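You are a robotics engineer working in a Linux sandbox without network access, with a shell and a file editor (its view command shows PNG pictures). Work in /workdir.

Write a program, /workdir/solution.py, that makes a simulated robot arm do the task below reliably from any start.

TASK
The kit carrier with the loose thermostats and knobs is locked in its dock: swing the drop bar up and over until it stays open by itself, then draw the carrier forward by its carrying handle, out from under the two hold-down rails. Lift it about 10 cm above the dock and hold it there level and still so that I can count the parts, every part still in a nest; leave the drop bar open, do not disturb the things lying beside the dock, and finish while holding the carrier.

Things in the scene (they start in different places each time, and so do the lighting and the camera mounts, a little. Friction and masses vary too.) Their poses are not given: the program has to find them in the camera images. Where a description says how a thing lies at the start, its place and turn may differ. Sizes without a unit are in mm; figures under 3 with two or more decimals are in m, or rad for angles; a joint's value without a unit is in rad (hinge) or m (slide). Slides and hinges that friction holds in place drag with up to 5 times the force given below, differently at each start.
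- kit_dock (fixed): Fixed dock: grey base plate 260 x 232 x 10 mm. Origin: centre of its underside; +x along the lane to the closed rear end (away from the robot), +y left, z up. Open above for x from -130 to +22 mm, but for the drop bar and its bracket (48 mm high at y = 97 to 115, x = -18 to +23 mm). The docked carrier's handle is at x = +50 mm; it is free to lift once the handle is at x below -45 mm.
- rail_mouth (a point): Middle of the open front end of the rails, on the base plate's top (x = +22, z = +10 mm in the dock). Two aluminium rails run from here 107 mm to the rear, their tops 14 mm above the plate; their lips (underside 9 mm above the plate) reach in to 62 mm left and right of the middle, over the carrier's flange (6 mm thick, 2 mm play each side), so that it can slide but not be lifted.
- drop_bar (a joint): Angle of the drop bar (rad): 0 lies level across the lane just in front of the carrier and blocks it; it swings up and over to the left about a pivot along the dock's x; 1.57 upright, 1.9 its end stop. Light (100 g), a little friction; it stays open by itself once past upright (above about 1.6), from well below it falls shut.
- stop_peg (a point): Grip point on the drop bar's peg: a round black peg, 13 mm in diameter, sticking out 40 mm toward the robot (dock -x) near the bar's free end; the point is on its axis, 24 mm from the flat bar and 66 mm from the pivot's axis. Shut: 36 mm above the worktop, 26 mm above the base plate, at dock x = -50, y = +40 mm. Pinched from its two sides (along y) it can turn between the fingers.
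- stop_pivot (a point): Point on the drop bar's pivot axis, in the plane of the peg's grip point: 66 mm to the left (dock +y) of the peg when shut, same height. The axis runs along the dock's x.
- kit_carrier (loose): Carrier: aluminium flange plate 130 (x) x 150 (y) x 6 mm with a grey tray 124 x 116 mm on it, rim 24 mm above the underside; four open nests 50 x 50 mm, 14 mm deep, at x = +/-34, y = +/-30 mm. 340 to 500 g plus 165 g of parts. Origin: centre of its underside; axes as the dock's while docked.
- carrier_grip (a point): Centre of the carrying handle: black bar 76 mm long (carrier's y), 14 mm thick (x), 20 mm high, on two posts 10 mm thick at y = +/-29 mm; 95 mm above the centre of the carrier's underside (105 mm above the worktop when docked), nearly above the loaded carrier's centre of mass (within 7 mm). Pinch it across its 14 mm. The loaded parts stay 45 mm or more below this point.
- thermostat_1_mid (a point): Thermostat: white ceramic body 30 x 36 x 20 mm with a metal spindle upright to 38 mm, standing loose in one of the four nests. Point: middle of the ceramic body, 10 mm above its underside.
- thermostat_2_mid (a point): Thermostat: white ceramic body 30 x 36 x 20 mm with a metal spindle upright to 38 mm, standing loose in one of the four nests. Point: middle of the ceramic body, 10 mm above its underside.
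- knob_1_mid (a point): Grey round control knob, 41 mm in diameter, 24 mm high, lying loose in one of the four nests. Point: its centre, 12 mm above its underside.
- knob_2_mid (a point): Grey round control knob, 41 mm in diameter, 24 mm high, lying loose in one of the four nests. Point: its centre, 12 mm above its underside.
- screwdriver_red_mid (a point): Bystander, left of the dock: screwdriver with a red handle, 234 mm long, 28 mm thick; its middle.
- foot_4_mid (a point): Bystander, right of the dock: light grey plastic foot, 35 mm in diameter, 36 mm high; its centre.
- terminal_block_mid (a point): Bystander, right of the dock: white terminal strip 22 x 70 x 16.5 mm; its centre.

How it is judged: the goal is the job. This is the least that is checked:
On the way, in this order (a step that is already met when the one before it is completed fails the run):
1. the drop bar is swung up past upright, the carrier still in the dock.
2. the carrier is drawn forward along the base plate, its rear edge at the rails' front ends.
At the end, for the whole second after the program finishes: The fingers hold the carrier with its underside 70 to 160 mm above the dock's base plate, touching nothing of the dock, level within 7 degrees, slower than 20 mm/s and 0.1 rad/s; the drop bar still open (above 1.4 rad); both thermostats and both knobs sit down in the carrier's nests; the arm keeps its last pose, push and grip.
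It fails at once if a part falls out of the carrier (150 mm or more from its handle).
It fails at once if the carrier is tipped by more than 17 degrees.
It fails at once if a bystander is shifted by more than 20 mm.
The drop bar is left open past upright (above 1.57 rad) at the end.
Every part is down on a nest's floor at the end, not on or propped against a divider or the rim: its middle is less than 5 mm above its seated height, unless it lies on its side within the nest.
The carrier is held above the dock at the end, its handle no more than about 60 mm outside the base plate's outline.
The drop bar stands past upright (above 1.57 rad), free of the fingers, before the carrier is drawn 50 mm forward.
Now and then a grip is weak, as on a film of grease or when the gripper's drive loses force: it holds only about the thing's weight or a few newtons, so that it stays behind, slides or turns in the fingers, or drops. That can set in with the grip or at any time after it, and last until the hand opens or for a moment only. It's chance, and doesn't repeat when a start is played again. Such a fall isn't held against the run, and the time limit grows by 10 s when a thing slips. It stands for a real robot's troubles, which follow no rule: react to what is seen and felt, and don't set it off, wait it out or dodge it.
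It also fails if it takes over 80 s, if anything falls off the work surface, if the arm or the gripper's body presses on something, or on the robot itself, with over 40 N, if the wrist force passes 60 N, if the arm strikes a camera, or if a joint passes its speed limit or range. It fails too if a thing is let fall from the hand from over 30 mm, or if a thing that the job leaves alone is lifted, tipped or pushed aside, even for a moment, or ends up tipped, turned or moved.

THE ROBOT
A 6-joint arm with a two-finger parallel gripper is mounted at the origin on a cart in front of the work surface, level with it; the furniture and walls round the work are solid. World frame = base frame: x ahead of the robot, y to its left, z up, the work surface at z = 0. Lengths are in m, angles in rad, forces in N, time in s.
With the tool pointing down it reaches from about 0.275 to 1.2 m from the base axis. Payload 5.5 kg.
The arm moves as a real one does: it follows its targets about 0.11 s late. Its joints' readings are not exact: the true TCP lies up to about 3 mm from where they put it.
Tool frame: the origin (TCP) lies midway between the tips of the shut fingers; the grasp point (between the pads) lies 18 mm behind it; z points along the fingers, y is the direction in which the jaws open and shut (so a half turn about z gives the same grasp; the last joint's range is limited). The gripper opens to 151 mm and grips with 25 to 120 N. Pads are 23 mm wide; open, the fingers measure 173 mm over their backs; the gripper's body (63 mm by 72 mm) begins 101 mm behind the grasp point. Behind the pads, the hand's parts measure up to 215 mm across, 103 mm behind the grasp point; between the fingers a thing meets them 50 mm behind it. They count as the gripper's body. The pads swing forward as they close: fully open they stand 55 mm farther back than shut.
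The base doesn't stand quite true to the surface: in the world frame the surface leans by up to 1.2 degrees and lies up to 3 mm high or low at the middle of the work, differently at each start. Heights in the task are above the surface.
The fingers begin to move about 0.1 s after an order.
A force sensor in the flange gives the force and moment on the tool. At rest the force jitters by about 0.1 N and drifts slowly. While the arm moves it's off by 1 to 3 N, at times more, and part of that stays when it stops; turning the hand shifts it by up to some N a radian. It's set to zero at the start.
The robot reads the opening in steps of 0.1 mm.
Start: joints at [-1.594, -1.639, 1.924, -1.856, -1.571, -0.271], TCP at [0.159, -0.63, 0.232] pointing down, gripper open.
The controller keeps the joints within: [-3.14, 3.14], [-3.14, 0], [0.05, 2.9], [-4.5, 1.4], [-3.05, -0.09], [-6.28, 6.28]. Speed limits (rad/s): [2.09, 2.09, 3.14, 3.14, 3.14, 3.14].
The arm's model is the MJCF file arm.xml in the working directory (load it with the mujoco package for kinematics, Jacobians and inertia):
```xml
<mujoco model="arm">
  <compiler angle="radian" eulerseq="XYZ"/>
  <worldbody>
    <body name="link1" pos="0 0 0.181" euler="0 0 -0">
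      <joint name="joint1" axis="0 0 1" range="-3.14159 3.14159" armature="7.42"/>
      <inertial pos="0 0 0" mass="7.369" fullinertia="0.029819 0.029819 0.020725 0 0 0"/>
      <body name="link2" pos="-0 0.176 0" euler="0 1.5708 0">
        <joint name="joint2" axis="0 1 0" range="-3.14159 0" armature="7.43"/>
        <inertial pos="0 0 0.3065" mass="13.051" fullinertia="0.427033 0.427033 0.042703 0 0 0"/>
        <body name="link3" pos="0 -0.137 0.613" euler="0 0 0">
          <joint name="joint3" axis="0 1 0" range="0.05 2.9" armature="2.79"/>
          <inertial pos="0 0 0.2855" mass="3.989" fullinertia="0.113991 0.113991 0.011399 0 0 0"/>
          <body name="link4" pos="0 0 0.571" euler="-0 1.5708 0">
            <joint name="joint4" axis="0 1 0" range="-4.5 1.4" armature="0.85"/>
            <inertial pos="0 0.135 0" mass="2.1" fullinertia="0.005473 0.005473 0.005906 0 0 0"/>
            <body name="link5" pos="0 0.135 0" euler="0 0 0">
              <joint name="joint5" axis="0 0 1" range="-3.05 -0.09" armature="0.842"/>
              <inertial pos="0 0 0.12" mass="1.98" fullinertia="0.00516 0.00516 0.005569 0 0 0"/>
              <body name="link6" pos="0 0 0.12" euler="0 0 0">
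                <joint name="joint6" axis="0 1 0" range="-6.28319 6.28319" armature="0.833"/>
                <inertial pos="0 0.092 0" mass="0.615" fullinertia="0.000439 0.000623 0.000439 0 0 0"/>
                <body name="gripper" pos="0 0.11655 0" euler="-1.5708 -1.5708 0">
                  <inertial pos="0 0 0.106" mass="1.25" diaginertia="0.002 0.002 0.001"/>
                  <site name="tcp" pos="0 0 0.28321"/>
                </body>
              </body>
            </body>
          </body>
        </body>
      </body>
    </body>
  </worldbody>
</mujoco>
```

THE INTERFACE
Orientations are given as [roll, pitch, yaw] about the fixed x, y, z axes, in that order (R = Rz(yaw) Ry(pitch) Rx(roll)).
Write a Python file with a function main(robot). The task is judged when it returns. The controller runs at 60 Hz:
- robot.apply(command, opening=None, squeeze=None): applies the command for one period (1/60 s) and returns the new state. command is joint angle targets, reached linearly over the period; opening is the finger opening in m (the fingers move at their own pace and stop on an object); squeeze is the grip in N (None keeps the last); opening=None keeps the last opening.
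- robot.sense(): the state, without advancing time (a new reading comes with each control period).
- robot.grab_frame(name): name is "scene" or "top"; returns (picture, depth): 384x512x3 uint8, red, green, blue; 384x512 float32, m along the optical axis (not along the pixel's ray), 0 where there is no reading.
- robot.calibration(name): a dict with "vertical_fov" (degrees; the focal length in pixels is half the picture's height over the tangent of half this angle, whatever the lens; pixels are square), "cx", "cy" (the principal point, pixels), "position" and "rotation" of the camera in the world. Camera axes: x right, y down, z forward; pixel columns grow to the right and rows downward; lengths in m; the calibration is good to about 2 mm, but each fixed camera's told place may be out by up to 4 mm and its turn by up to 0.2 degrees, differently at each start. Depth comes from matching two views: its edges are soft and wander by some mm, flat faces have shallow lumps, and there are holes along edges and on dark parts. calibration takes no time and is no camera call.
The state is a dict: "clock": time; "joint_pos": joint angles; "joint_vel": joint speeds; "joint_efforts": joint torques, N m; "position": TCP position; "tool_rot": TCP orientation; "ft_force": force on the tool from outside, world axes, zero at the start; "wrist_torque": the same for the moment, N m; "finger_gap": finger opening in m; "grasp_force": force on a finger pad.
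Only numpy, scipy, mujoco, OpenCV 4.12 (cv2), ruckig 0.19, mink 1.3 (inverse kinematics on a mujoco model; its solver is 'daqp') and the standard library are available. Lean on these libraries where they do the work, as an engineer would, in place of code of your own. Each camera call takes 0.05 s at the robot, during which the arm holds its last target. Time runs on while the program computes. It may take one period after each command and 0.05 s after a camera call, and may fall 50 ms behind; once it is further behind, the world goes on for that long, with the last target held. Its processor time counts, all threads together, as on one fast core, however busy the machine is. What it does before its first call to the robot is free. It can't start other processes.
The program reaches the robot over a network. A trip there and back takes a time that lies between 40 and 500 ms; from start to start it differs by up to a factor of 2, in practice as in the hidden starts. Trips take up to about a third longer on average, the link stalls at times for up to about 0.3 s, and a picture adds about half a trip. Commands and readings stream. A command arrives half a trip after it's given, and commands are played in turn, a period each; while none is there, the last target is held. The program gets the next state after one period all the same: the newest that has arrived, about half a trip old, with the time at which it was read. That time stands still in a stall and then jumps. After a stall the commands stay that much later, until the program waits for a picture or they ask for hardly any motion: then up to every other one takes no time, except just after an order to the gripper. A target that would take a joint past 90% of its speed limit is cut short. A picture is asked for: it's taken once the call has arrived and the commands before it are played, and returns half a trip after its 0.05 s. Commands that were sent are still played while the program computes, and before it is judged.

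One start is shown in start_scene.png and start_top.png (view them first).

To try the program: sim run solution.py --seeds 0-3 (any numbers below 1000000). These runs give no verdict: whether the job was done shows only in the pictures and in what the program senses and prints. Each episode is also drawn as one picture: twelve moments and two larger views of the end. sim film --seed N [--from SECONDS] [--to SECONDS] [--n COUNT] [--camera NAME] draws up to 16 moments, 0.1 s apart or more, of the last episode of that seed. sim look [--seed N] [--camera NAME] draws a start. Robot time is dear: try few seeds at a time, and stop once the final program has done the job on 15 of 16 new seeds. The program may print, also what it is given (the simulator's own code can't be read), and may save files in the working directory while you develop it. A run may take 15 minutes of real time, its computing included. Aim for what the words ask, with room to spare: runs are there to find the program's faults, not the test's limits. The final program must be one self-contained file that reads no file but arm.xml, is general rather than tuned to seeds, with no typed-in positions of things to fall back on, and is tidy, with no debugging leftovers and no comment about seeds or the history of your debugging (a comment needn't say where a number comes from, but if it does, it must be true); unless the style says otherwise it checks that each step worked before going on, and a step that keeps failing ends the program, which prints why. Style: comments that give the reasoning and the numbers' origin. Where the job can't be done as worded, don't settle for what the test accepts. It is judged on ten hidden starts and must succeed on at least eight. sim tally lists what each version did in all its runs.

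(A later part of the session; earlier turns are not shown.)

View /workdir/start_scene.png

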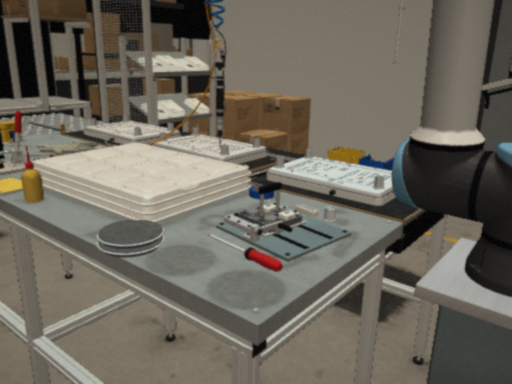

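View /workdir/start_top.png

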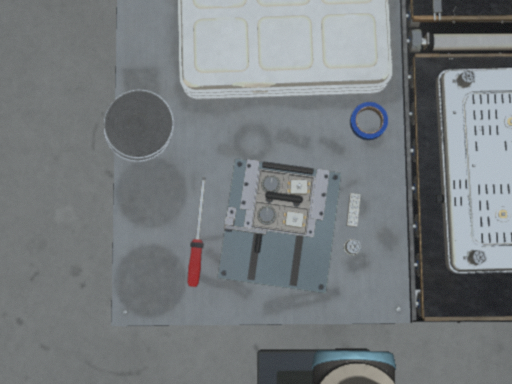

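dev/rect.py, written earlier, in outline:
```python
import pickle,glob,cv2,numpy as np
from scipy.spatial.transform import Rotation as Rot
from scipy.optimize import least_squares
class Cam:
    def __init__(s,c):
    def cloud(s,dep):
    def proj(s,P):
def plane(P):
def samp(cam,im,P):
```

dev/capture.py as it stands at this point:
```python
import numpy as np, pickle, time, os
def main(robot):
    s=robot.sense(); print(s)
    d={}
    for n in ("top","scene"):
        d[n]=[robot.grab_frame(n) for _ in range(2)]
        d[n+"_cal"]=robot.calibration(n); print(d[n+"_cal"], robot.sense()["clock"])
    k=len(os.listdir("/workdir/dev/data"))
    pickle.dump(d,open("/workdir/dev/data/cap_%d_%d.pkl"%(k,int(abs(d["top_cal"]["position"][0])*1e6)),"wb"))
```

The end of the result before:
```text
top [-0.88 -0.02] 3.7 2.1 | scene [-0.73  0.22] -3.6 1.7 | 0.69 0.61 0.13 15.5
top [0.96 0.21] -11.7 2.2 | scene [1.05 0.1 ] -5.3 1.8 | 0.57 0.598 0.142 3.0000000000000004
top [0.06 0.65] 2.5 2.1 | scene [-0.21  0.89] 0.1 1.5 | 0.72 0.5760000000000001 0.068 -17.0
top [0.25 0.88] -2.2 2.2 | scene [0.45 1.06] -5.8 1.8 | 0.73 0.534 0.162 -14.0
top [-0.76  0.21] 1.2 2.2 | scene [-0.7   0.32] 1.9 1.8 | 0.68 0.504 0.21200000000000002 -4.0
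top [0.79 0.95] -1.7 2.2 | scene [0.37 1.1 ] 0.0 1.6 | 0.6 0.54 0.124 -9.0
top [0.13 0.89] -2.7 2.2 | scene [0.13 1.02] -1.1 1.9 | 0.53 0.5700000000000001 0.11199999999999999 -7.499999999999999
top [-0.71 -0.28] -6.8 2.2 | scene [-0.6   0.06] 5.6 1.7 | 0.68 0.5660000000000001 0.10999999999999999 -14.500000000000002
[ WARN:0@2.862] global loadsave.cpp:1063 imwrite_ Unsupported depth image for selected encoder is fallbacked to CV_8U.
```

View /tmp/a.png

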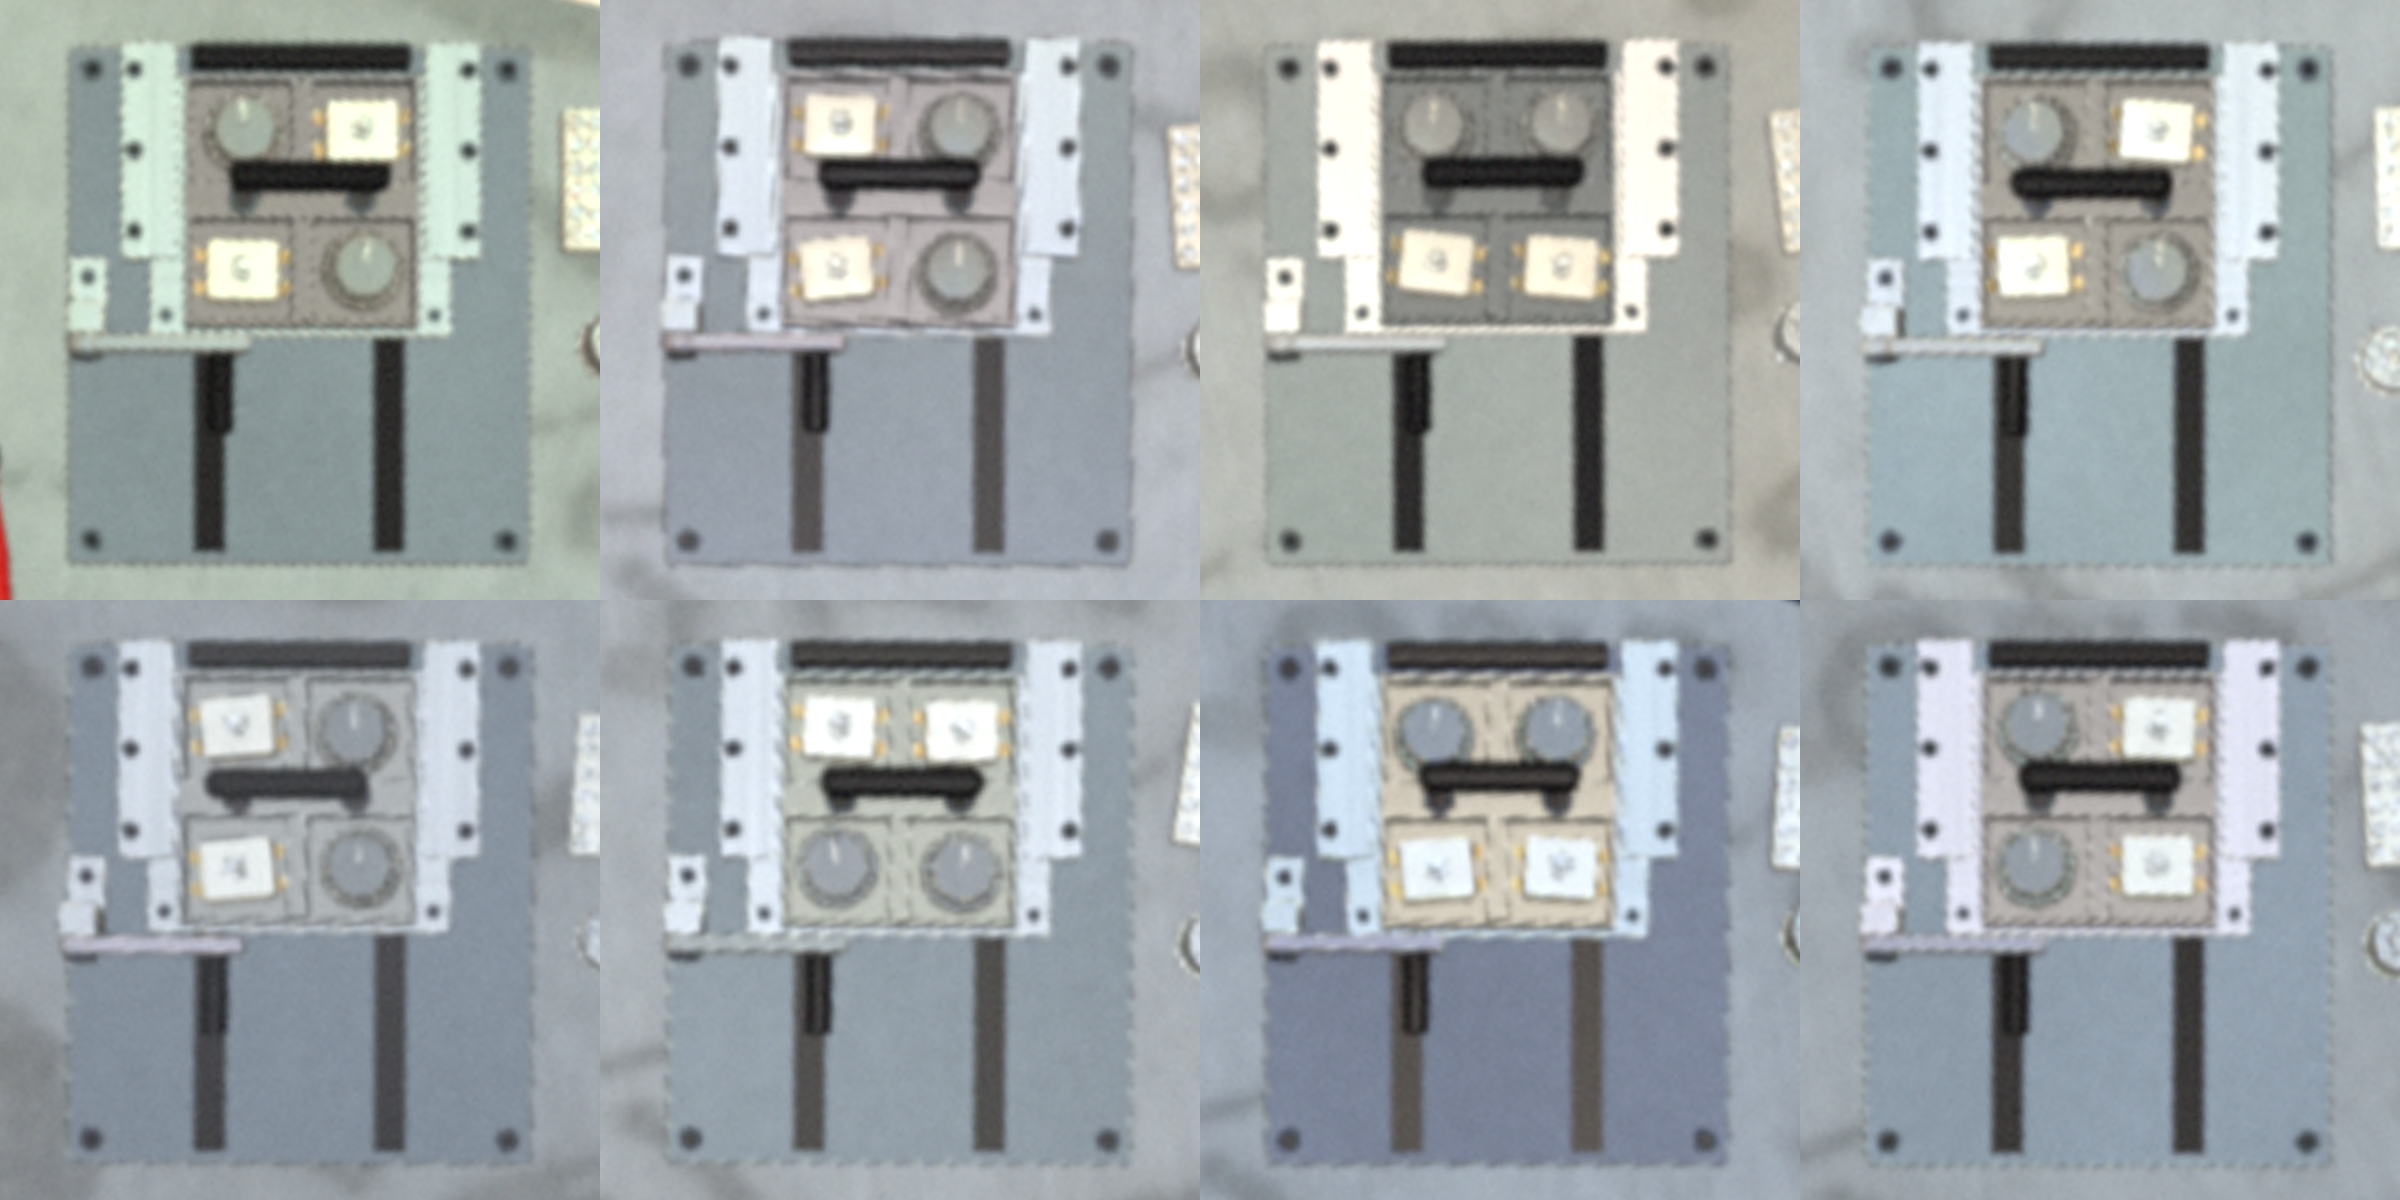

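```bash
cd /workdir; cat > dev/screws.py <<'E'
import sys;sys.path.insert(0,'dev')
from rect import *
poses=pickle.load(open('/tmp/poses.pkl','rb'))
S=np.array([[sx*118,sy*104,11] for sx in(1,-1) for sy in(1,-1)]+[[x,sy*83.5,25] for x in(117,76,35) for sy in(1,-1)])/1e3
def spot(g,uv,rad=3.2):
    for _ in range(4):
        u,v=np.round(uv).astype(int);V,U=np.mgrid[v-5:v+6,u-5:u+6];p=g[V,U];r=np.hypot(U-uv[0],V-uv[1])
        bg=np.percentile(p[(r>rad-.7)&(r<rad+.8)],30);w=np.clip(bg*.93-p,0,None)*(r<rad)
        if w.sum()==0:return uv*np.nan
        uv=np.array([(w*U).sum(),(w*V).sum()])/w.sum()
    return uv
R_=[];outs=[]
for f,(x,y,a) in zip(fs,poses):
    d=pickle.load(open(f,'rb'));cams={n:Cam(d[n+'_cal']) for n in('top','scene')}
    cs={n:plane(cams[n].cloud(d[n][0][1])[d[n][0][1]>0])[0] for n in cams};c=(cs['top']+cs['scene'])/2
    n=np.array([-c[0],-c[1],1]);n/=np.linalg.norm(n)
    def W(p,S):
        ex=np.array([np.cos(p[3]),np.sin(p[3]),0]);ex-=n*(ex@n);ex/=np.linalg.norm(ex);R=np.c_[ex,np.cross(n,ex),n];return S@R.T+p[:3]
    Z=lambda c:c[0]*(x-.52)+c[1]*(y-.13)+c[2]
    p=np.array([x-.002,y,Z(cs['top']),a])
    g={k:(d[k][0][0].mean(2)+d[k][1][0].mean(2))/2 for k in cams}
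    uv=np.array([spot(g['top'],q) for q in cams['top'].proj(W(p,S))])
    r=least_squares(lambda p:(cams['top'].proj(W(p,S))-uv).ravel(),p);p=r.x;R_.append(r.fun.reshape(-1,2)@np.array([[np.cos(a),np.sin(a)],[-np.sin(a),np.cos(a)]]))
    print(p[:3].round(4)*1e3,np.degrees(p[3]).round(2),'rms',r.fun.std().round(2),'zdepth',round(Z(cs['top'])*1e3,1),round(Z(cs['scene'])*1e3,1),end=' ')
    I=[0,2,3];pr=cams['scene'].proj(W(p,S[I]));us=np.array([spot(g['scene'],q,3) for q in pr]);print((us-pr).round(1).tolist())
    cu=cams['scene'].proj(p[:3]).astype(int);im=cv2.resize(d['scene'][0][0][cu[1]-60:cu[1]+40,cu[0]-75:cu[0]+75,::-1],None,fx=4,fy=4,interpolation=2)
    for q in cams['scene'].proj(W(p,S)):cv2.circle(im,tuple(((q-cu+[75,60]+.5)*4).astype(int)),2,(0,255,0),-1)
    outs.append(im)
print((np.mean(R_,0)*2.1).round(2))
cv2.imwrite('/tmp/a.png',np.vstack([np.hstack(outs[:3]),np.hstack(outs[3:6]),np.hstack(outs[5:])]))
E
python dev/screws.py
```

View /tmp/a.png

```text
[607.6 129.5  -4.6] 15.39 rms 0.24 zdepth 2.3 -4.8 [[0.2, -0.7], [-0.5, -1.2], [-0.7, -0.9]]
[595.1 142.7  -4.1] 2.86 rms 0.25 zdepth -10.3 -3.9 [[-1.9, -1.5], [-1.9, -1.2], [-1.5, -1.0]]
[574.1  69.9   1.2] -16.77 rms 0.25 zdepth 1.8 -1.1 [[2.6, 0.9], [3.1, 0.9], [3.0, 0.9]]
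[531.1 163.2  -0.9] -14.11 rms 0.24 zdepth -1.6 -5.0 [[0.6, 2.3], [1.2, 2.8], [1.0, 2.3]]
[ 5.020e+02  2.125e+02 -5.000e-01] -4.15 rms 0.23 zdepth 1.7 2.5 [[-2.6, -2.4], [0.7, 2.0], [0.8, 1.6]]
[538.2 124.5  -2.5] -9.24 rms 0.25 zdepth -1.5 0.0 [[0.3, -0.6], [-0.0, -0.7], [0.5, -0.7]]
[567.9 114.2  -5.4] -7.56 rms 0.26 zdepth -2.9 -1.3 [[-1.7, 2.5], [-1.9, 1.9], [0.6, 1.4]]
[563.2 111.8  -2.6] -14.57 rms 0.26 zdepth -7.3 5.1 [[0.3, -2.8], [-1.9, 1.0], [1.0, 1.0]]
[[ 0.13  0.55]
 [-0.16  0.64]
 [ 0.21  0.18]
 [-0.18  0.2 ]
 [ 0.19 -1.13]
 [-0.17 -1.21]
 [ 0.34 -0.21]
 [-0.17 -0.31]
 [ 0.11  0.62]
 [-0.29  0.65]]
```

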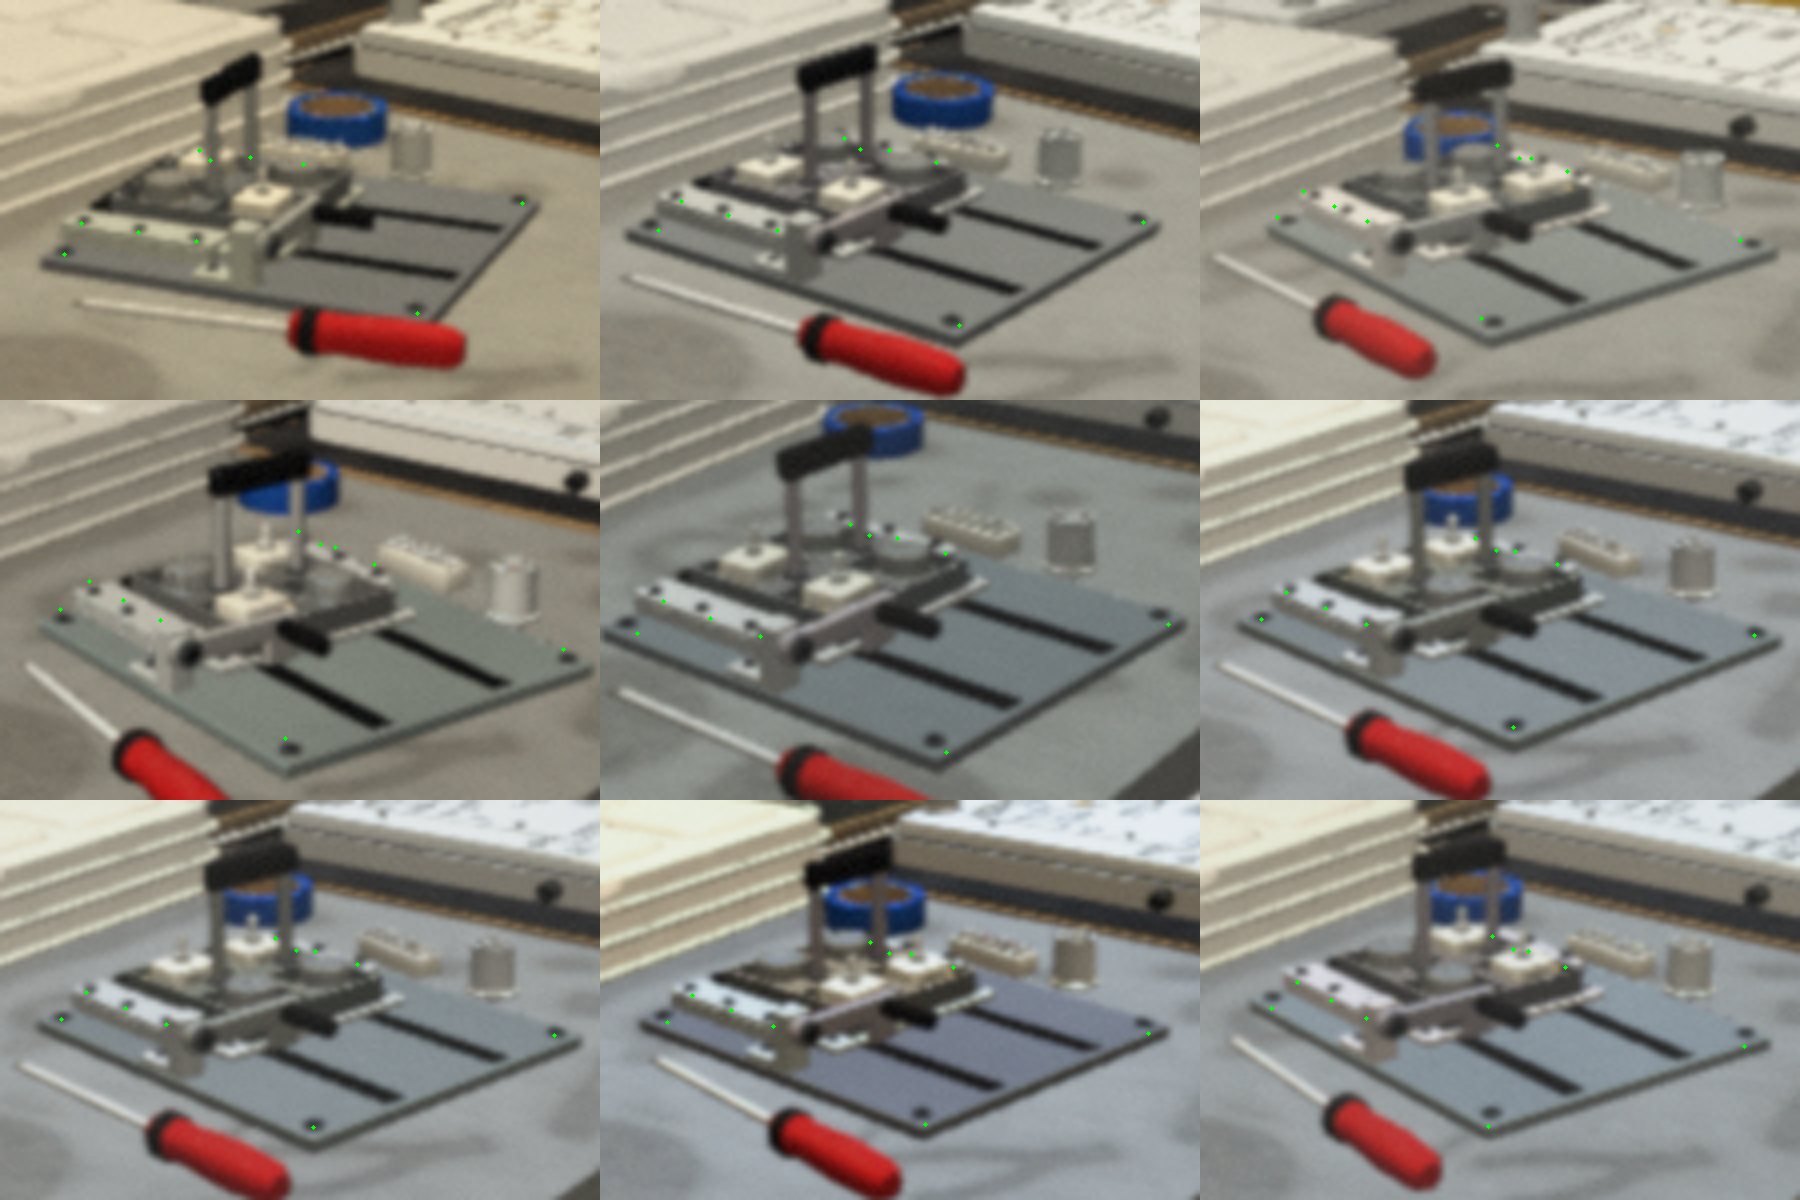

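```bash
cd /workdir; cat > dev/v1.py <<'E'
import cv2, mink, mujoco, numpy as np
from ruckig import InputParameter, Ruckig, Trajectory
from scipy.optimize import least_squares
from scipy.spatial.transform import Rotation
DT=1/60; MM=1e-3
SCREWS=MM*np.array([[x,y,11] for x in(118,-118) for y in(104,-104)]+[[x,y,25] for x in(115,75,35) for y in(83.5,-83.5)])
class Frame:
    def __init__(s,p,R): s.p=np.array(p,float); s.R=R
    def world(s,P): return np.asarray(P)@s.R.T+s.p
    def local(s,P): return (np.asarray(P)-s.p)@s.R
def upright(p,n,yaw):
    ey=np.cross(n,[np.cos(yaw),np.sin(yaw),0]);ey/=np.linalg.norm(ey)
    return Frame(p,np.c_[np.cross(ey,n),ey,n])
class View:
    def __init__(s,robot,name):
        c=robot.calibration(name);im,s.depth=robot.grab_frame(name);s.grey=im.astype(np.float32).mean(2)
        s.f=192/np.tan(np.radians(c['vertical_fov'])/2);s.c=np.array([c['cx'],c['cy']]);s.pose=Frame(c['position'],Rotation.from_euler('xyz',c['rotation']).as_matrix())
    def cloud(s):
        v,u=np.nonzero(s.depth);d=s.depth[v,u]
        return s.pose.world(np.c_[(u-s.c[0])/s.f*d,(v-s.c[1])/s.f*d,d])
    def proj(s,P):
        Q=s.pose.local(P);return Q[...,:2]/Q[...,2:]*s.f+s.c
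    def sample(s,P):
        uv=s.proj(P).astype('float32');return cv2.remap(s.grey,uv[...,0],uv[...,1],cv2.INTER_LINEAR,borderMode=cv2.BORDER_REPLICATE)
def plane(P,c0):
    P=P[(abs(P[:,2])<.025)&(np.hypot(*(P[:,:2]-c0).T)<.3)]
    A=np.c_[P[:,:2]-c0,np.ones(len(P))];k=np.ones(len(P),bool)
    for t in (.008,.005,.004,.003,.003,.003,.003):
        c=np.linalg.lstsq(A[k],P[k,2],rcond=None)[0];r=P[:,2]-A@c;k=(r<t)&(r>-2*t)
    return c
def tmpl(yaw):
    g=(np.mgrid[:121,:121]-60)*.003;c,s=np.cos(yaw),np.sin(yaw);x=c*g[0]+s*g[1];y=-s*g[0]+c*g[1]
    t=((abs(abs(y)-.045)<.007)&(x>-.125)&(x<-.02))|((abs(y)<.055)&(abs(x-.123)<.006))
    for q in SCREWS:t|=np.hypot(x-q[0],y-q[1])<.005
    return t.astype('float32')
def spot(g,uv,rad=3.2):
    for _ in range(5):
        u,v=np.round(uv).astype(int);V,U=np.mgrid[v-5:v+6,u-5:u+6];p=g[V,U];r=np.hypot(U-uv[0],V-uv[1])
        bg=np.percentile(p[(r>rad-.7)&(r<rad+.8)],30);w=np.clip(bg*.93-p,0,None)*(r<rad)
        if w.sum()==0:return uv
        uv=np.array([(w*U).sum(),(w*V).sum()])/w.sum()
    return uv
def find_dock(top,scene):
    g=np.mgrid[.2:.95:.003,-.3:.55:.003]
    r=np.log(top.sample(np.stack([g[0],g[1],g[0]*0+.01],-1))+5);bh=cv2.morphologyEx(r,cv2.MORPH_BLACKHAT,np.ones((9,9)))
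    sc,(j,i),a=max(cv2.minMaxLoc(cv2.matchTemplate(bh,tmpl(a),cv2.TM_CCOEFF_NORMED))[1::2]+(a,) for a in np.radians(np.arange(-45,46,1.5)))
    c0=g[:,i+60,j+60];pl=[plane(v.cloud(),c0) for v in(top,scene)];c=np.mean(pl,0);n=np.array([-c[0],-c[1],1]);n/=np.linalg.norm(n)
    p=np.r_[c0,0,a]
    for _ in range(2):
        uv=np.array([spot(top.grey,q) for q in top.proj(upright(p[:3],n,p[3]).world(SCREWS))])
        r=least_squares(lambda p:(top.proj(upright(p[:3],n,p[3]).world(SCREWS))-uv).ravel(),p,loss='soft_l1',f_scale=.3);p=r.x
    print('dock',sc,p,r.fun.std(),pl)
    p[2]=(p[2]+c[2])/3
    return upright(p[:3],n,p[3])
class Arm:
    def __init__(s,robot):
        s.m=mujoco.MjModel.from_xml_path('arm.xml');s.cfg=mink.Configuration(s.m);s.task=mink.FrameTask('tcp','site',1.,1.)
        s.robot=robot;s.st=robot.sense();s.q=np.array(s.st['joint_pos'])
    def ik(s,p,R):
        s.cfg.update(s.q);s.task.set_target(mink.SE3.from_rotation_and_translation(mink.SO3.from_matrix(R),p))
        for _ in range(200):
            e=np.linalg.norm(s.task.compute_error(s.cfg))
            if e<1e-6:return s.cfg.q.copy()
            v=mink.solve_ik(s.cfg,[s.task],1.,'daqp',damping=1e-6);s.cfg.integrate_inplace(v*min(1,.2/abs(v).max()),1.)
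        raise RuntimeError('ik')
    def step(s,**k): s.st=s.robot.apply(s.q,**k)
    def prof(s,L,v,a):
        i=InputParameter(1);i.current_position=[0];i.target_position=[L];i.max_velocity=[v];i.max_acceleration=[a];i.max_jerk=[a*6];t=Trajectory(1);Ruckig(1).calculate(i,t)
        return [t.at_time(min(k*DT,t.duration))[0][0]/L for k in range(1,int(t.duration/DT)+2)]
    def joint(s,p,R,v=1.):
        q0=s.q.copy();q1=s.ik(p,R)
        for u in s.prof(abs(q1-q0).max(),v,2*v): s.q=q0+u*(q1-q0);s.step()
        s.p,s.R=p,R
    def path(s,fn,L,v,a=.3):
        for u in s.prof(L,v,a): s.p=fn(u);s.q=s.ik(s.p,s.R);s.step()
    def line(s,p,v,a=.3):
        p0=s.p.copy();L=np.linalg.norm(p-p0)
        if L>1e-5:s.path(lambda u:p0+u*(p-p0),L,v,a)
    def wait(s,T,**k):
        t=s.st['clock'];F=[]
        while s.st['clock']<t+T:s.step(**k);k={};F.append(s.st['ft_force'])
        return np.mean(F[-8:],0)
def main(robot):
    mark=getattr(robot,'mark',lambda s:0)
    arm=Arm(robot);D=find_dock(View(robot,'top'),View(robot,'scene'));robot.dock=(D.p,D.R)
    W=lambda *p:D.world(MM*np.array(p));Rp=D.R@np.diag([1,-1,-1]);Rh=D.R@Rotation.from_euler('z',np.pi/2).as_matrix()@np.diag([1,-1,-1])
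    arm.step(opening=.045,squeeze=25)
    arm.joint(W(-53,40,200),Rp);mark('hover');arm.line(W(-53,40,70),.2,.5);arm.line(W(-53,40,23),.05);f0=arm.wait(.8);mark('close')
    def centre(ax,w):
        for k in range(3):
            f=D.R.T@(arm.wait(1.2,opening=0.)-f0);g=arm.st['finger_gap'];print('gap',g,f,arm.st['grasp_force']);mark('c')
            if abs(f[ax])<2 :break
            arm.line(arm.p+D.R[:,ax]*(np.sign(f[ax])*max(g-w,0)/2+f[ax]/40e3),.02)
    for g in np.linspace(.045,.01,50):arm.step(opening=g)
    centre(1,.013);mark('swing')
    p0=arm.p.copy();arm.path(lambda u:p0+D.R@[0,.066*(1-np.cos(1.82*u)),.066*np.sin(1.82*u)],.12,.05,.15);mark('swung');arm.wait(.8)
    arm.wait(1,opening=.04);mark('open');arm.line(arm.p+D.R[:,2]*.08,.12);arm.joint(W(46,0,170),Rh,1.5);arm.wait(.5);View(robot,'top');View(robot,'scene')
    arm.line(W(46,0,87),.08);f0=arm.wait(.8);mark('close')
    for g in np.linspace(.04,.01,50):arm.step(opening=g)
    centre(0,.014);arm.wait(.8,squeeze=80);mark('squeezed');View(robot,'scene')
    for k in range(3):
        arm.line(arm.p+D.R[:,2]*.0004,.01);print(D.R.T@(arm.wait(.7)-f0))
    mark('draw');arm.line(arm.p-D.R[:,0]*.108,.05,.15);arm.wait(.7);View(robot,'scene');mark('lift')
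    arm.line(arm.p+D.R[:,2]*.1,.06,.15);print(D.R.T@(arm.wait(1)-f0));View(robot,'scene');View(robot,'top')
E
cat > dev/wrap.py <<'E'
import numpy as np,pickle,importlib.util,traceback
class Log:
    def __init__(s,r):s.r=r;s.rows=[];s.frames=[];s.marks=[];s.op=None;s.sq=None
    def apply(s,c,opening=None,squeeze=None):
        st=s.r.apply(c,opening=opening,squeeze=squeeze)
        if opening is not None:s.op=opening
        s.rows.append((np.array(c),s.op,st));return st
    def sense(s):return s.r.sense()
    def calibration(s,n):return s.r.calibration(n)
    def grab_frame(s,n):
        f=s.r.grab_frame(n);s.frames.append((n,f,s.r.calibration(n),s.r.sense()));return f
    def mark(s,m):s.marks.append((len(s.rows),m))
def run(robot,path,tag,patch=None):
    sp=importlib.util.spec_from_file_location('m',path);m=importlib.util.module_from_spec(sp);sp.loader.exec_module(m)
    L=Log(robot)
    if patch:patch(m,L)
    try:m.main(L)
    except Exception:print(traceback.format_exc())
    name='/workdir/dev/logs/%s_%d.pkl'%(tag,int(robot.calibration('top')['position'][0]*1e6));print(name)
    pickle.dump(dict(rows=L.rows,frames=L.frames,marks=L.marks,dock=getattr(L,'dock',None)),open(name,'wb'))
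E
cat > dev/r1.py <<'E'
import sys;sys.path.insert(0,'/workdir/dev')
import wrap
def main(robot):wrap.run(robot,'/workdir/dev/v1.py','v1')
E
mkdir -p dev/logs; time sim run dev/r1.py --seeds 0-1; python -c "import matplotlib"; ls pics
```

```text
seed 0: stopped at 12.78 s: the force at the wrist passed 60 N (12.78 s, 0.21 s of it while the program computed)
  peaks (forces smoothed over 0.04 s; joint_speed as a share of its limit): {'wrist_N': 60.91, 'joint_speed': 0.48}
  printed:
    dock 0.7099573016166687 [ 0.57429686  0.06993079  0.00441147 -0.29238462] 0.07707192511811296 [array([0.00161274, 0.01337117, 0.00180599]), array([ 0.00039276,  0.01482635, -0.00084536])]
    gap 0.011346 [ -5.13811412 -13.89728269  11.64359029] 24.77966398000717
    gap 0.011346 [ -4.43168738 -11.62491068  10.49690689] 24.628610908985138
    gap 0.011346 [-4.10983814 -9.34420235  9.96778221] 24.542312622070312
seed 1: stopped at 13.11 s: the force at the wrist passed 60 N (13.11 s, 0.22 s of it while the program computed)
  peaks (forces smoothed over 0.04 s; joint_speed as a share of its limit): {'wrist_N': 60.18, 'joint_speed': 0.48}
  printed:
    dock 0.6851019859313965 [ 0.607724    0.12970484 -0.001505    0.26876187] 0.06459253377653967 [array([-0.01635737,  0.00106871,  0.00238069]), array([-0.01512893,  0.00443502, -0.00478791])]
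    gap 0.011346 [-12.20625478 -46.78312802   8.26597139] 24.926662165671587
    gap 0.011346 [-11.71519006 -38.68696311  10.19306095] 24.726765174418688
    gap 0.011346 [-10.92827339 -31.51947506  11.85923348] 24.718094933778048
seed 0 drawn, picture: /workdir/pics/film_10_0.png
seed 1 drawn, picture: /workdir/pics/film_10_1.png
2 run
film_10_0.png
film_10_1.png

real	0m13.932s
user	0m0.020s
sys	0m0.008s
Traceback (most recent call last):
  File "<string>", line 1, in <module>
    import matplotlib
ModuleNotFoundError: No module named 'matplotlib'
```

View /workdir/pics/film_10_1.png

```bash
cd /workdir; ls dev/logs
```

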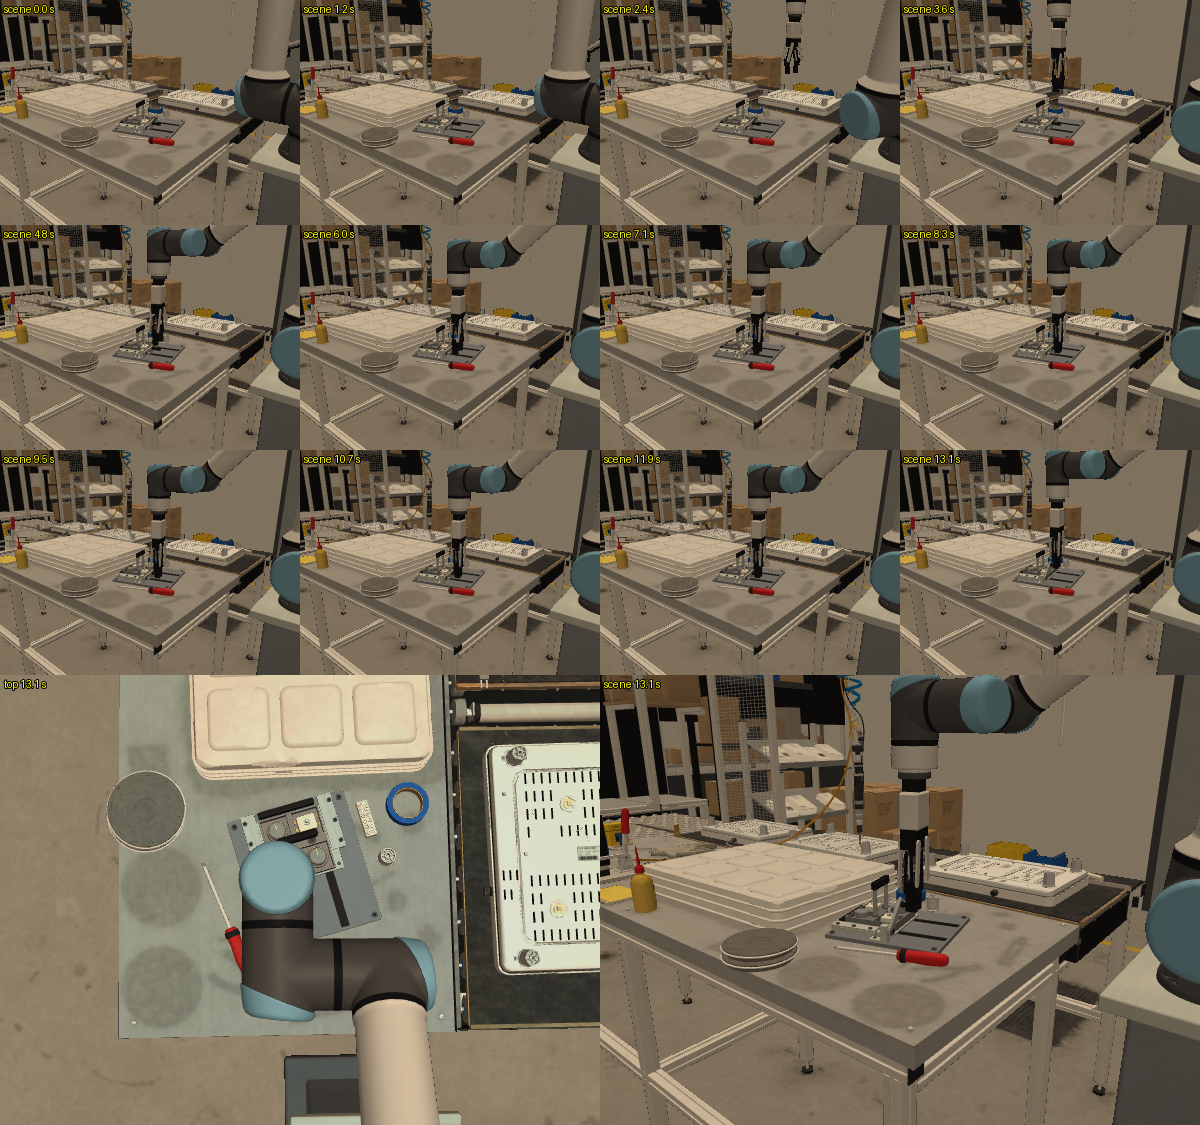

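```bash
cd /workdir; python - <<'E'
s=open('dev/wrap.py').read()
s=s.replace("s.rows.append((np.array(c),s.op,st));return st","s.rows.append((np.array(c),s.op,st));s.put('row',s.rows[-1]);return st")
s=s.replace("s.r.sense()));return f","s.r.sense()));s.put('frame',s.frames[-1]);return f")
s=s.replace("def mark(s,m):s.marks.append((len(s.rows),m))","def mark(s,m):s.put('mark',(len(s.rows),m))\n    def put(s,k,v):pickle.dump((k,v),s.fh);s.fh.flush()")
s=s[:s.index("    if patch:")]+'''    name='/workdir/dev/logs/%s_%d.pkl'%(tag,int(robot.calibration('top')['position'][0]*1e6));print(name);L.fh=open(name,'wb')
    if patch:patch(m,L)
    try:m.main(L)
    except Exception:print(traceback.format_exc())
def load(f):
    d=dict(row=[],frame=[],mark=[],dock=[]);fh=open(f,'rb')
    try:
        while 1:k,v=pickle.load(fh);d[k].append(v)
    except Exception:return d
'''
open('dev/wrap.py','w').write(s)
s=open('dev/v1.py').read()
s=s.replace("robot.dock=(D.p,D.R)","robot.put('dock',(D.p,D.R))").replace("f[ax]/40e3","f[ax]/8e3").replace("np.sign(f[ax])*max(g-w,0)/2+","").replace(".12,.05,.15",".12,.03,.15")
open('dev/v1.py','w').write(s)
E
cat > dev/tab.py <<'E'
import sys;sys.path.insert(0,'dev');import wrap,numpy as np,mujoco
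np.set_printoptions(precision=1,suppress=True,floatmode='fixed',linewidth=200)
d=wrap.load(sys.argv[1]);t0,t1,n=float(sys.argv[2]),float(sys.argv[3]),int(sys.argv[4]);p,R=d['dock'][0]
m=mujoco.MjModel.from_xml_path('arm.xml');D=mujoco.MjData(m);mk=dict(d['mark'])
for i,(q,op,s) in enumerate(d['row']):
    if not t0<=s['clock']<=t1:continue
    if i in mk:print('--',mk[i])
    if i%n:continue
    D.qpos[:]=q;mujoco.mj_kinematics(m,D)
    print('%5.2f'%s['clock'],'cmd',(D.site_xpos[0]-p)@R*1e3,'pos',(s['position']-p)@R*1e3,'F',s['ft_force']@R,'T',np.round(s['wrist_torque']@R*100).astype(int),'op %.1f gap %.1f gf %.1f'%((op or 0)*1e3,s['finger_gap']*1e3,s['grasp_force']))
E
sim run dev/r1.py --seeds 0; python dev/tab.py dev/logs/v1_433021.pkl 5 40 8
```

```text
seed 0: stopped at 12.12 s: the force at the wrist passed 60 N (12.12 s, 0.19 s of it while the program computed)
  peaks (forces smoothed over 0.04 s; joint_speed as a share of its limit): {'wrist_N': 60.4, 'joint_speed': 0.48}
  printed:
    /workdir/dev/logs/v1_433021.pkl
    dock 0.7099573016166687 [ 0.57429686  0.06993079  0.00441147 -0.29238462] 0.07707192511811296 [array([0.00161274, 0.01337117, 0.00180599]), array([ 0.00039276,  0.01482635, -0.00084536])]
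    gap 0.011346 [ -5.21651418 -13.89930579  11.83082452] 24.780487418174744
    gap 0.011224 [-2.8271563   0.03631903  6.71921462] 24.47385013103485
seed 0 drawn, picture: /workdir/pics/film_11_0.png
1 run
 5.06 cmd [-53.0  40.0  27.6] pos [-53.0  40.0  40.5] F [-6.4 -5.0  0.0] T [-20  19   4] op 45.0 gap 45.0 gf 0.0
 5.20 cmd [-53.0  40.0  23.6] pos [-53.0  40.0  33.6] F [-7.2 -5.4  0.0] T [-20  21   7] op 45.0 gap 45.0 gf 0.0
 5.33 cmd [-53.0  40.0  23.0] pos [-53.0  40.0  27.6] F [-7.0 -4.3 -1.3] T [-19  21   6] op 45.0 gap 45.0 gf 0.0
 5.47 cmd [-53.0  40.0  23.0] pos [-53.1  40.0  23.6] F [-7.1 -4.8  0.0] T [-20  21   6] op 45.0 gap 45.0 gf 0.0
 5.60 cmd [-53.0  40.0  23.0] pos [-53.1  40.0  23.0] F [-6.9 -5.2 -0.0] T [-20  21   5] op 45.0 gap 45.0 gf 0.0
 5.71 cmd [-53.0  40.0  23.0] pos [-53.0  40.0  23.0] F [-6.7 -5.0  0.1] T [-21  21   5] op 45.0 gap 45.0 gf 0.0
 5.85 cmd [-53.0  40.0  23.0] pos [-53.0  40.0  23.0] F [-6.8 -5.0  0.0] T [-21  21   6] op 45.0 gap 45.0 gf 0.0
 5.98 cmd [-53.0  40.0  23.0] pos [-53.0  40.0  23.0] F [-7.0 -5.0  0.1] T [-21  20   6] op 45.0 gap 45.0 gf 0.0
 6.12 cmd [-53.0  40.0  23.0] pos [-53.0  40.0  23.0] F [-6.8 -4.9  0.1] T [-21  21   6] op 45.0 gap 45.0 gf 0.0
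-- close
 6.25 cmd [-53.0  40.0  23.0] pos [-53.0  40.0  23.0] F [-6.9 -4.8  0.1] T [-20  20   6] op 40.0 gap 45.0 gf 0.0
 6.39 cmd [-53.0  40.0  23.0] pos [-53.0  40.0  23.0] F [-6.7 -5.1  0.1] T [-21  21   5] op 34.3 gap 44.7 gf 0.0
 6.53 cmd [-53.0  40.0  23.0] pos [-53.0  40.0  23.0] F [-6.8 -4.9 -0.2] T [-20  20   5] op 28.6 gap 39.2 gf 0.0
 6.67 cmd [-53.0  40.0  23.0] pos [-53.0  40.0  23.0] F [-6.8 -5.1 -0.1] T [-20  20   6] op 22.9 gap 33.4 gf 0.0
 6.79 cmd [-53.0  40.0  23.0] pos [-53.0  40.0  23.0] F [-6.7 -4.8  0.0] T [-21  19   6] op 17.1 gap 28.2 gf 0.0
 6.92 cmd [-53.0  40.0  23.0] pos [-53.0  40.0  23.0] F [-6.9 -4.7 -0.2] T [-20  21   5] op 11.4 gap 22.4 gf 0.0
 7.07 cmd [-53.0  40.0  23.0] pos [-53.0  40.0  23.0] F [-6.8 -4.8  0.1] T [-21  21   5] op 0.0 gap 16.3 gf 0.1
 7.20 cmd [-53.0  40.0  23.0] pos [-52.9  38.9  23.1] F [-13.3 -19.2  15.0] T [-609  269   -8] op 0.0 gap 11.3 gf 25.1
 7.33 cmd [-53.0  40.0  23.0] pos [-52.9  38.9  23.1] F [-12.3 -18.9  11.9] T [-595  229  -10] op 0.0 gap 11.3 gf 24.8
 7.44 cmd [-53.0  40.0  23.0] pos [-52.9  38.9  23.1] F [-12.2 -19.0  11.9] T [-593  228   -9] op 0.0 gap 11.3 gf 24.8
 7.59 cmd [-53.0  40.0  23.0] pos [-52.9  38.9  23.1] F [-12.1 -18.9  11.9] T [-593  228   -9] op 0.0 gap 11.3 gf 24.8
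 7.72 cmd [-53.0  40.0  23.0] pos [-52.9  38.9  23.1] F [-12.2 -19.1  12.0] T [-592  228   -9] op 0.0 gap 11.3 gf 24.8
 7.84 cmd [-53.0  40.0  23.0] pos [-52.9  38.9  23.1] F [-12.0 -18.9  12.0] T [-593  228   -9] op 0.0 gap 11.3 gf 24.8
 7.98 cmd [-53.0  40.0  23.0] pos [-52.9  38.9  23.1] F [-11.9 -18.9  11.8] T [-592  229   -9] op 0.0 gap 11.3 gf 24.8
 8.13 cmd [-53.0  40.0  23.0] pos [-52.9  38.9  23.1] F [-11.9 -18.9  11.7] T [-593  228   -9] op 0.0 gap 11.3 gf 24.8
-- c
 8.26 cmd [-53.0  39.8  23.0] pos [-52.9  38.9  23.1] F [-11.8 -18.7  12.1] T [-593  228   -9] op 0.0 gap 11.3 gf 24.8
 8.39 cmd [-53.0  38.5  23.0] pos [-52.9  38.9  23.1] F [-12.1 -19.0  12.0] T [-591  229   -9] op 0.0 gap 11.3 gf 24.8
 8.52 cmd [-53.0  38.3  23.0] pos [-52.9  38.7  23.2] F [-11.4 -15.9  10.6] T [-477  201  -11] op 0.0 gap 11.3 gf 24.6
 8.66 cmd [-53.0  38.3  23.0] pos [-52.8  38.4  23.2] F [-10.1  -6.7   7.3] T [-106  148  -11] op 0.0 gap 11.2 gf 24.4
 8.79 cmd [-53.0  38.3  23.0] pos [-52.8  38.3  23.2] F [-9.6 -4.7  6.7] T [-40 133 -11] op 0.0 gap 11.2 gf 24.5
 8.93 cmd [-53.0  38.3  23.0] pos [-52.8  38.3  23.2] F [-9.9 -4.8  6.6] T [-40 133 -12] op 0.0 gap 11.2 gf 24.5
 9.07 cmd [-53.0  38.3  23.0] pos [-52.8  38.3  23.2] F [-9.6 -4.9  6.5] T [-42 132 -11] op 0.0 gap 11.2 gf 24.5
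 9.18 cmd [-53.0  38.3  23.0] pos [-52.8  38.3  23.2] F [-9.8 -4.9  6.8] T [-41 132 -12] op 0.0 gap 11.2 gf 24.5
 9.31 cmd [-53.0  38.3  23.0] pos [-52.8  38.3  23.2] F [-9.6 -5.0  6.8] T [-41 133 -12] op 0.0 gap 11.2 gf 24.5
 9.45 cmd [-53.0  38.3  23.0] pos [-52.8  38.3  23.2] F [-9.6 -4.8  6.6] T [-40 131 -12] op 0.0 gap 11.2 gf 24.5
 9.60 cmd [-53.0  38.3  23.0] pos [-52.8  38.3  23.2] F [-9.6 -4.8  6.8] T [-41 132 -12] op 0.0 gap 11.2 gf 24.5
-- swing
 9.73 cmd [-53.0  38.3  23.0] pos [-52.8  38.3  23.2] F [-9.7 -4.7  6.7] T [-41 132 -12] op 0.0 gap 11.2 gf 24.5
 9.85 cmd [-53.0  38.3  23.9] pos [-52.8  38.3  23.2] F [-9.5 -4.7  6.9] T [-40 133 -11] op 0.0 gap 11.2 gf 24.5
 9.99 cmd [-53.0  38.4  27.0] pos [-52.8  38.3  23.3] F [-8.9 -4.6  4.9] T [-31 101 -11] op 0.0 gap 11.2 gf 24.5
10.12 cmd [-53.0  38.7  31.0] pos [-53.0  38.3  24.1] F [-4.5 -3.1 -3.6] T [ -8 -66 -13] op 0.0 gap 11.1 gf 24.8
10.26 cmd [-53.0  39.4  34.9] pos [-53.1  38.3  26.9] F [-3.8 -4.3 -6.8] T [ -34 -115  -14] op 0.0 gap 11.1 gf 25.0
10.38 cmd [-53.0  40.2  38.9] pos [-53.1  38.6  30.4] F [-4.2 -4.8 -6.7] T [ -55 -102  -10] op 0.0 gap 11.1 gf 25.0
10.52 cmd [-53.0  41.3  42.7] pos [-53.1  39.1  34.3] F [-4.3 -5.8 -6.6] T [-97 -95  -8] op 0.0 gap 11.1 gf 25.0
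10.65 cmd [-53.0  42.6  46.5] pos [-53.1  39.8  38.2] F [-3.6 -7.6 -5.4] T [-149  -90   -9] op 0.0 gap 11.0 gf 25.0
10.79 cmd [-53.0  44.1  50.2] pos [-53.1  40.8  42.3] F [-5.2 -9.8 -4.7] T [-223  -74   -8] op 0.0 gap 11.0 gf 25.0
10.93 cmd [-53.0  45.9  53.8] pos [-53.1  41.9  46.1] F [ -5.2 -11.6  -4.8] T [-308  -55   -9] op 0.0 gap 11.0 gf 25.0
11.07 cmd [-53.0  47.9  57.3] pos [-53.1  43.4  50.0] F [ -5.8 -14.3  -3.1] T [-418  -26   -8] op 0.0 gap 11.0 gf 24.9
11.17 cmd [-53.0  50.0  60.6] pos [-53.1  44.5  52.7] F [ -7.4 -17.0  -1.7] T [-510    5   -8] op 0.0 gap 11.0 gf 25.0
11.32 cmd [-53.0  52.4  63.8] pos [-53.1  46.5  56.9] F [ -8.8 -21.4   1.4] T [-663   62   -8] op 0.0 gap 11.0 gf 25.1
11.45 cmd [-53.0  55.0  66.9] pos [-53.1  48.3  60.1] F [ -9.8 -25.0   4.9] T [-819  126   -9] op 0.0 gap 11.0 gf 25.4
11.60 cmd [-53.0  57.7  69.8] pos [-53.0  50.6  63.8] F [-12.5 -29.7  10.7] T [-1012   221    -8] op 0.0 gap 11.0 gf 25.8
11.71 cmd [-53.0  60.7  72.6] pos [-53.0  52.4  66.4] F [-13.8 -33.8  14.7] T [-1170   302   -10] op 0.0 gap 11.0 gf 26.2
11.87 cmd [-53.0  63.8  75.1] pos [-53.0  55.2  70.0] F [-18.4 -40.4  21.7] T [-1423   454   -13] op 0.0 gap 11.1 gf 27.0
11.97 cmd [-53.0  67.0  77.5] pos [-52.9  57.3  72.3] F [-20.7 -45.1  28.1] T [-1610   576   -14] op 0.0 gap 11.1 gf 27.7
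```

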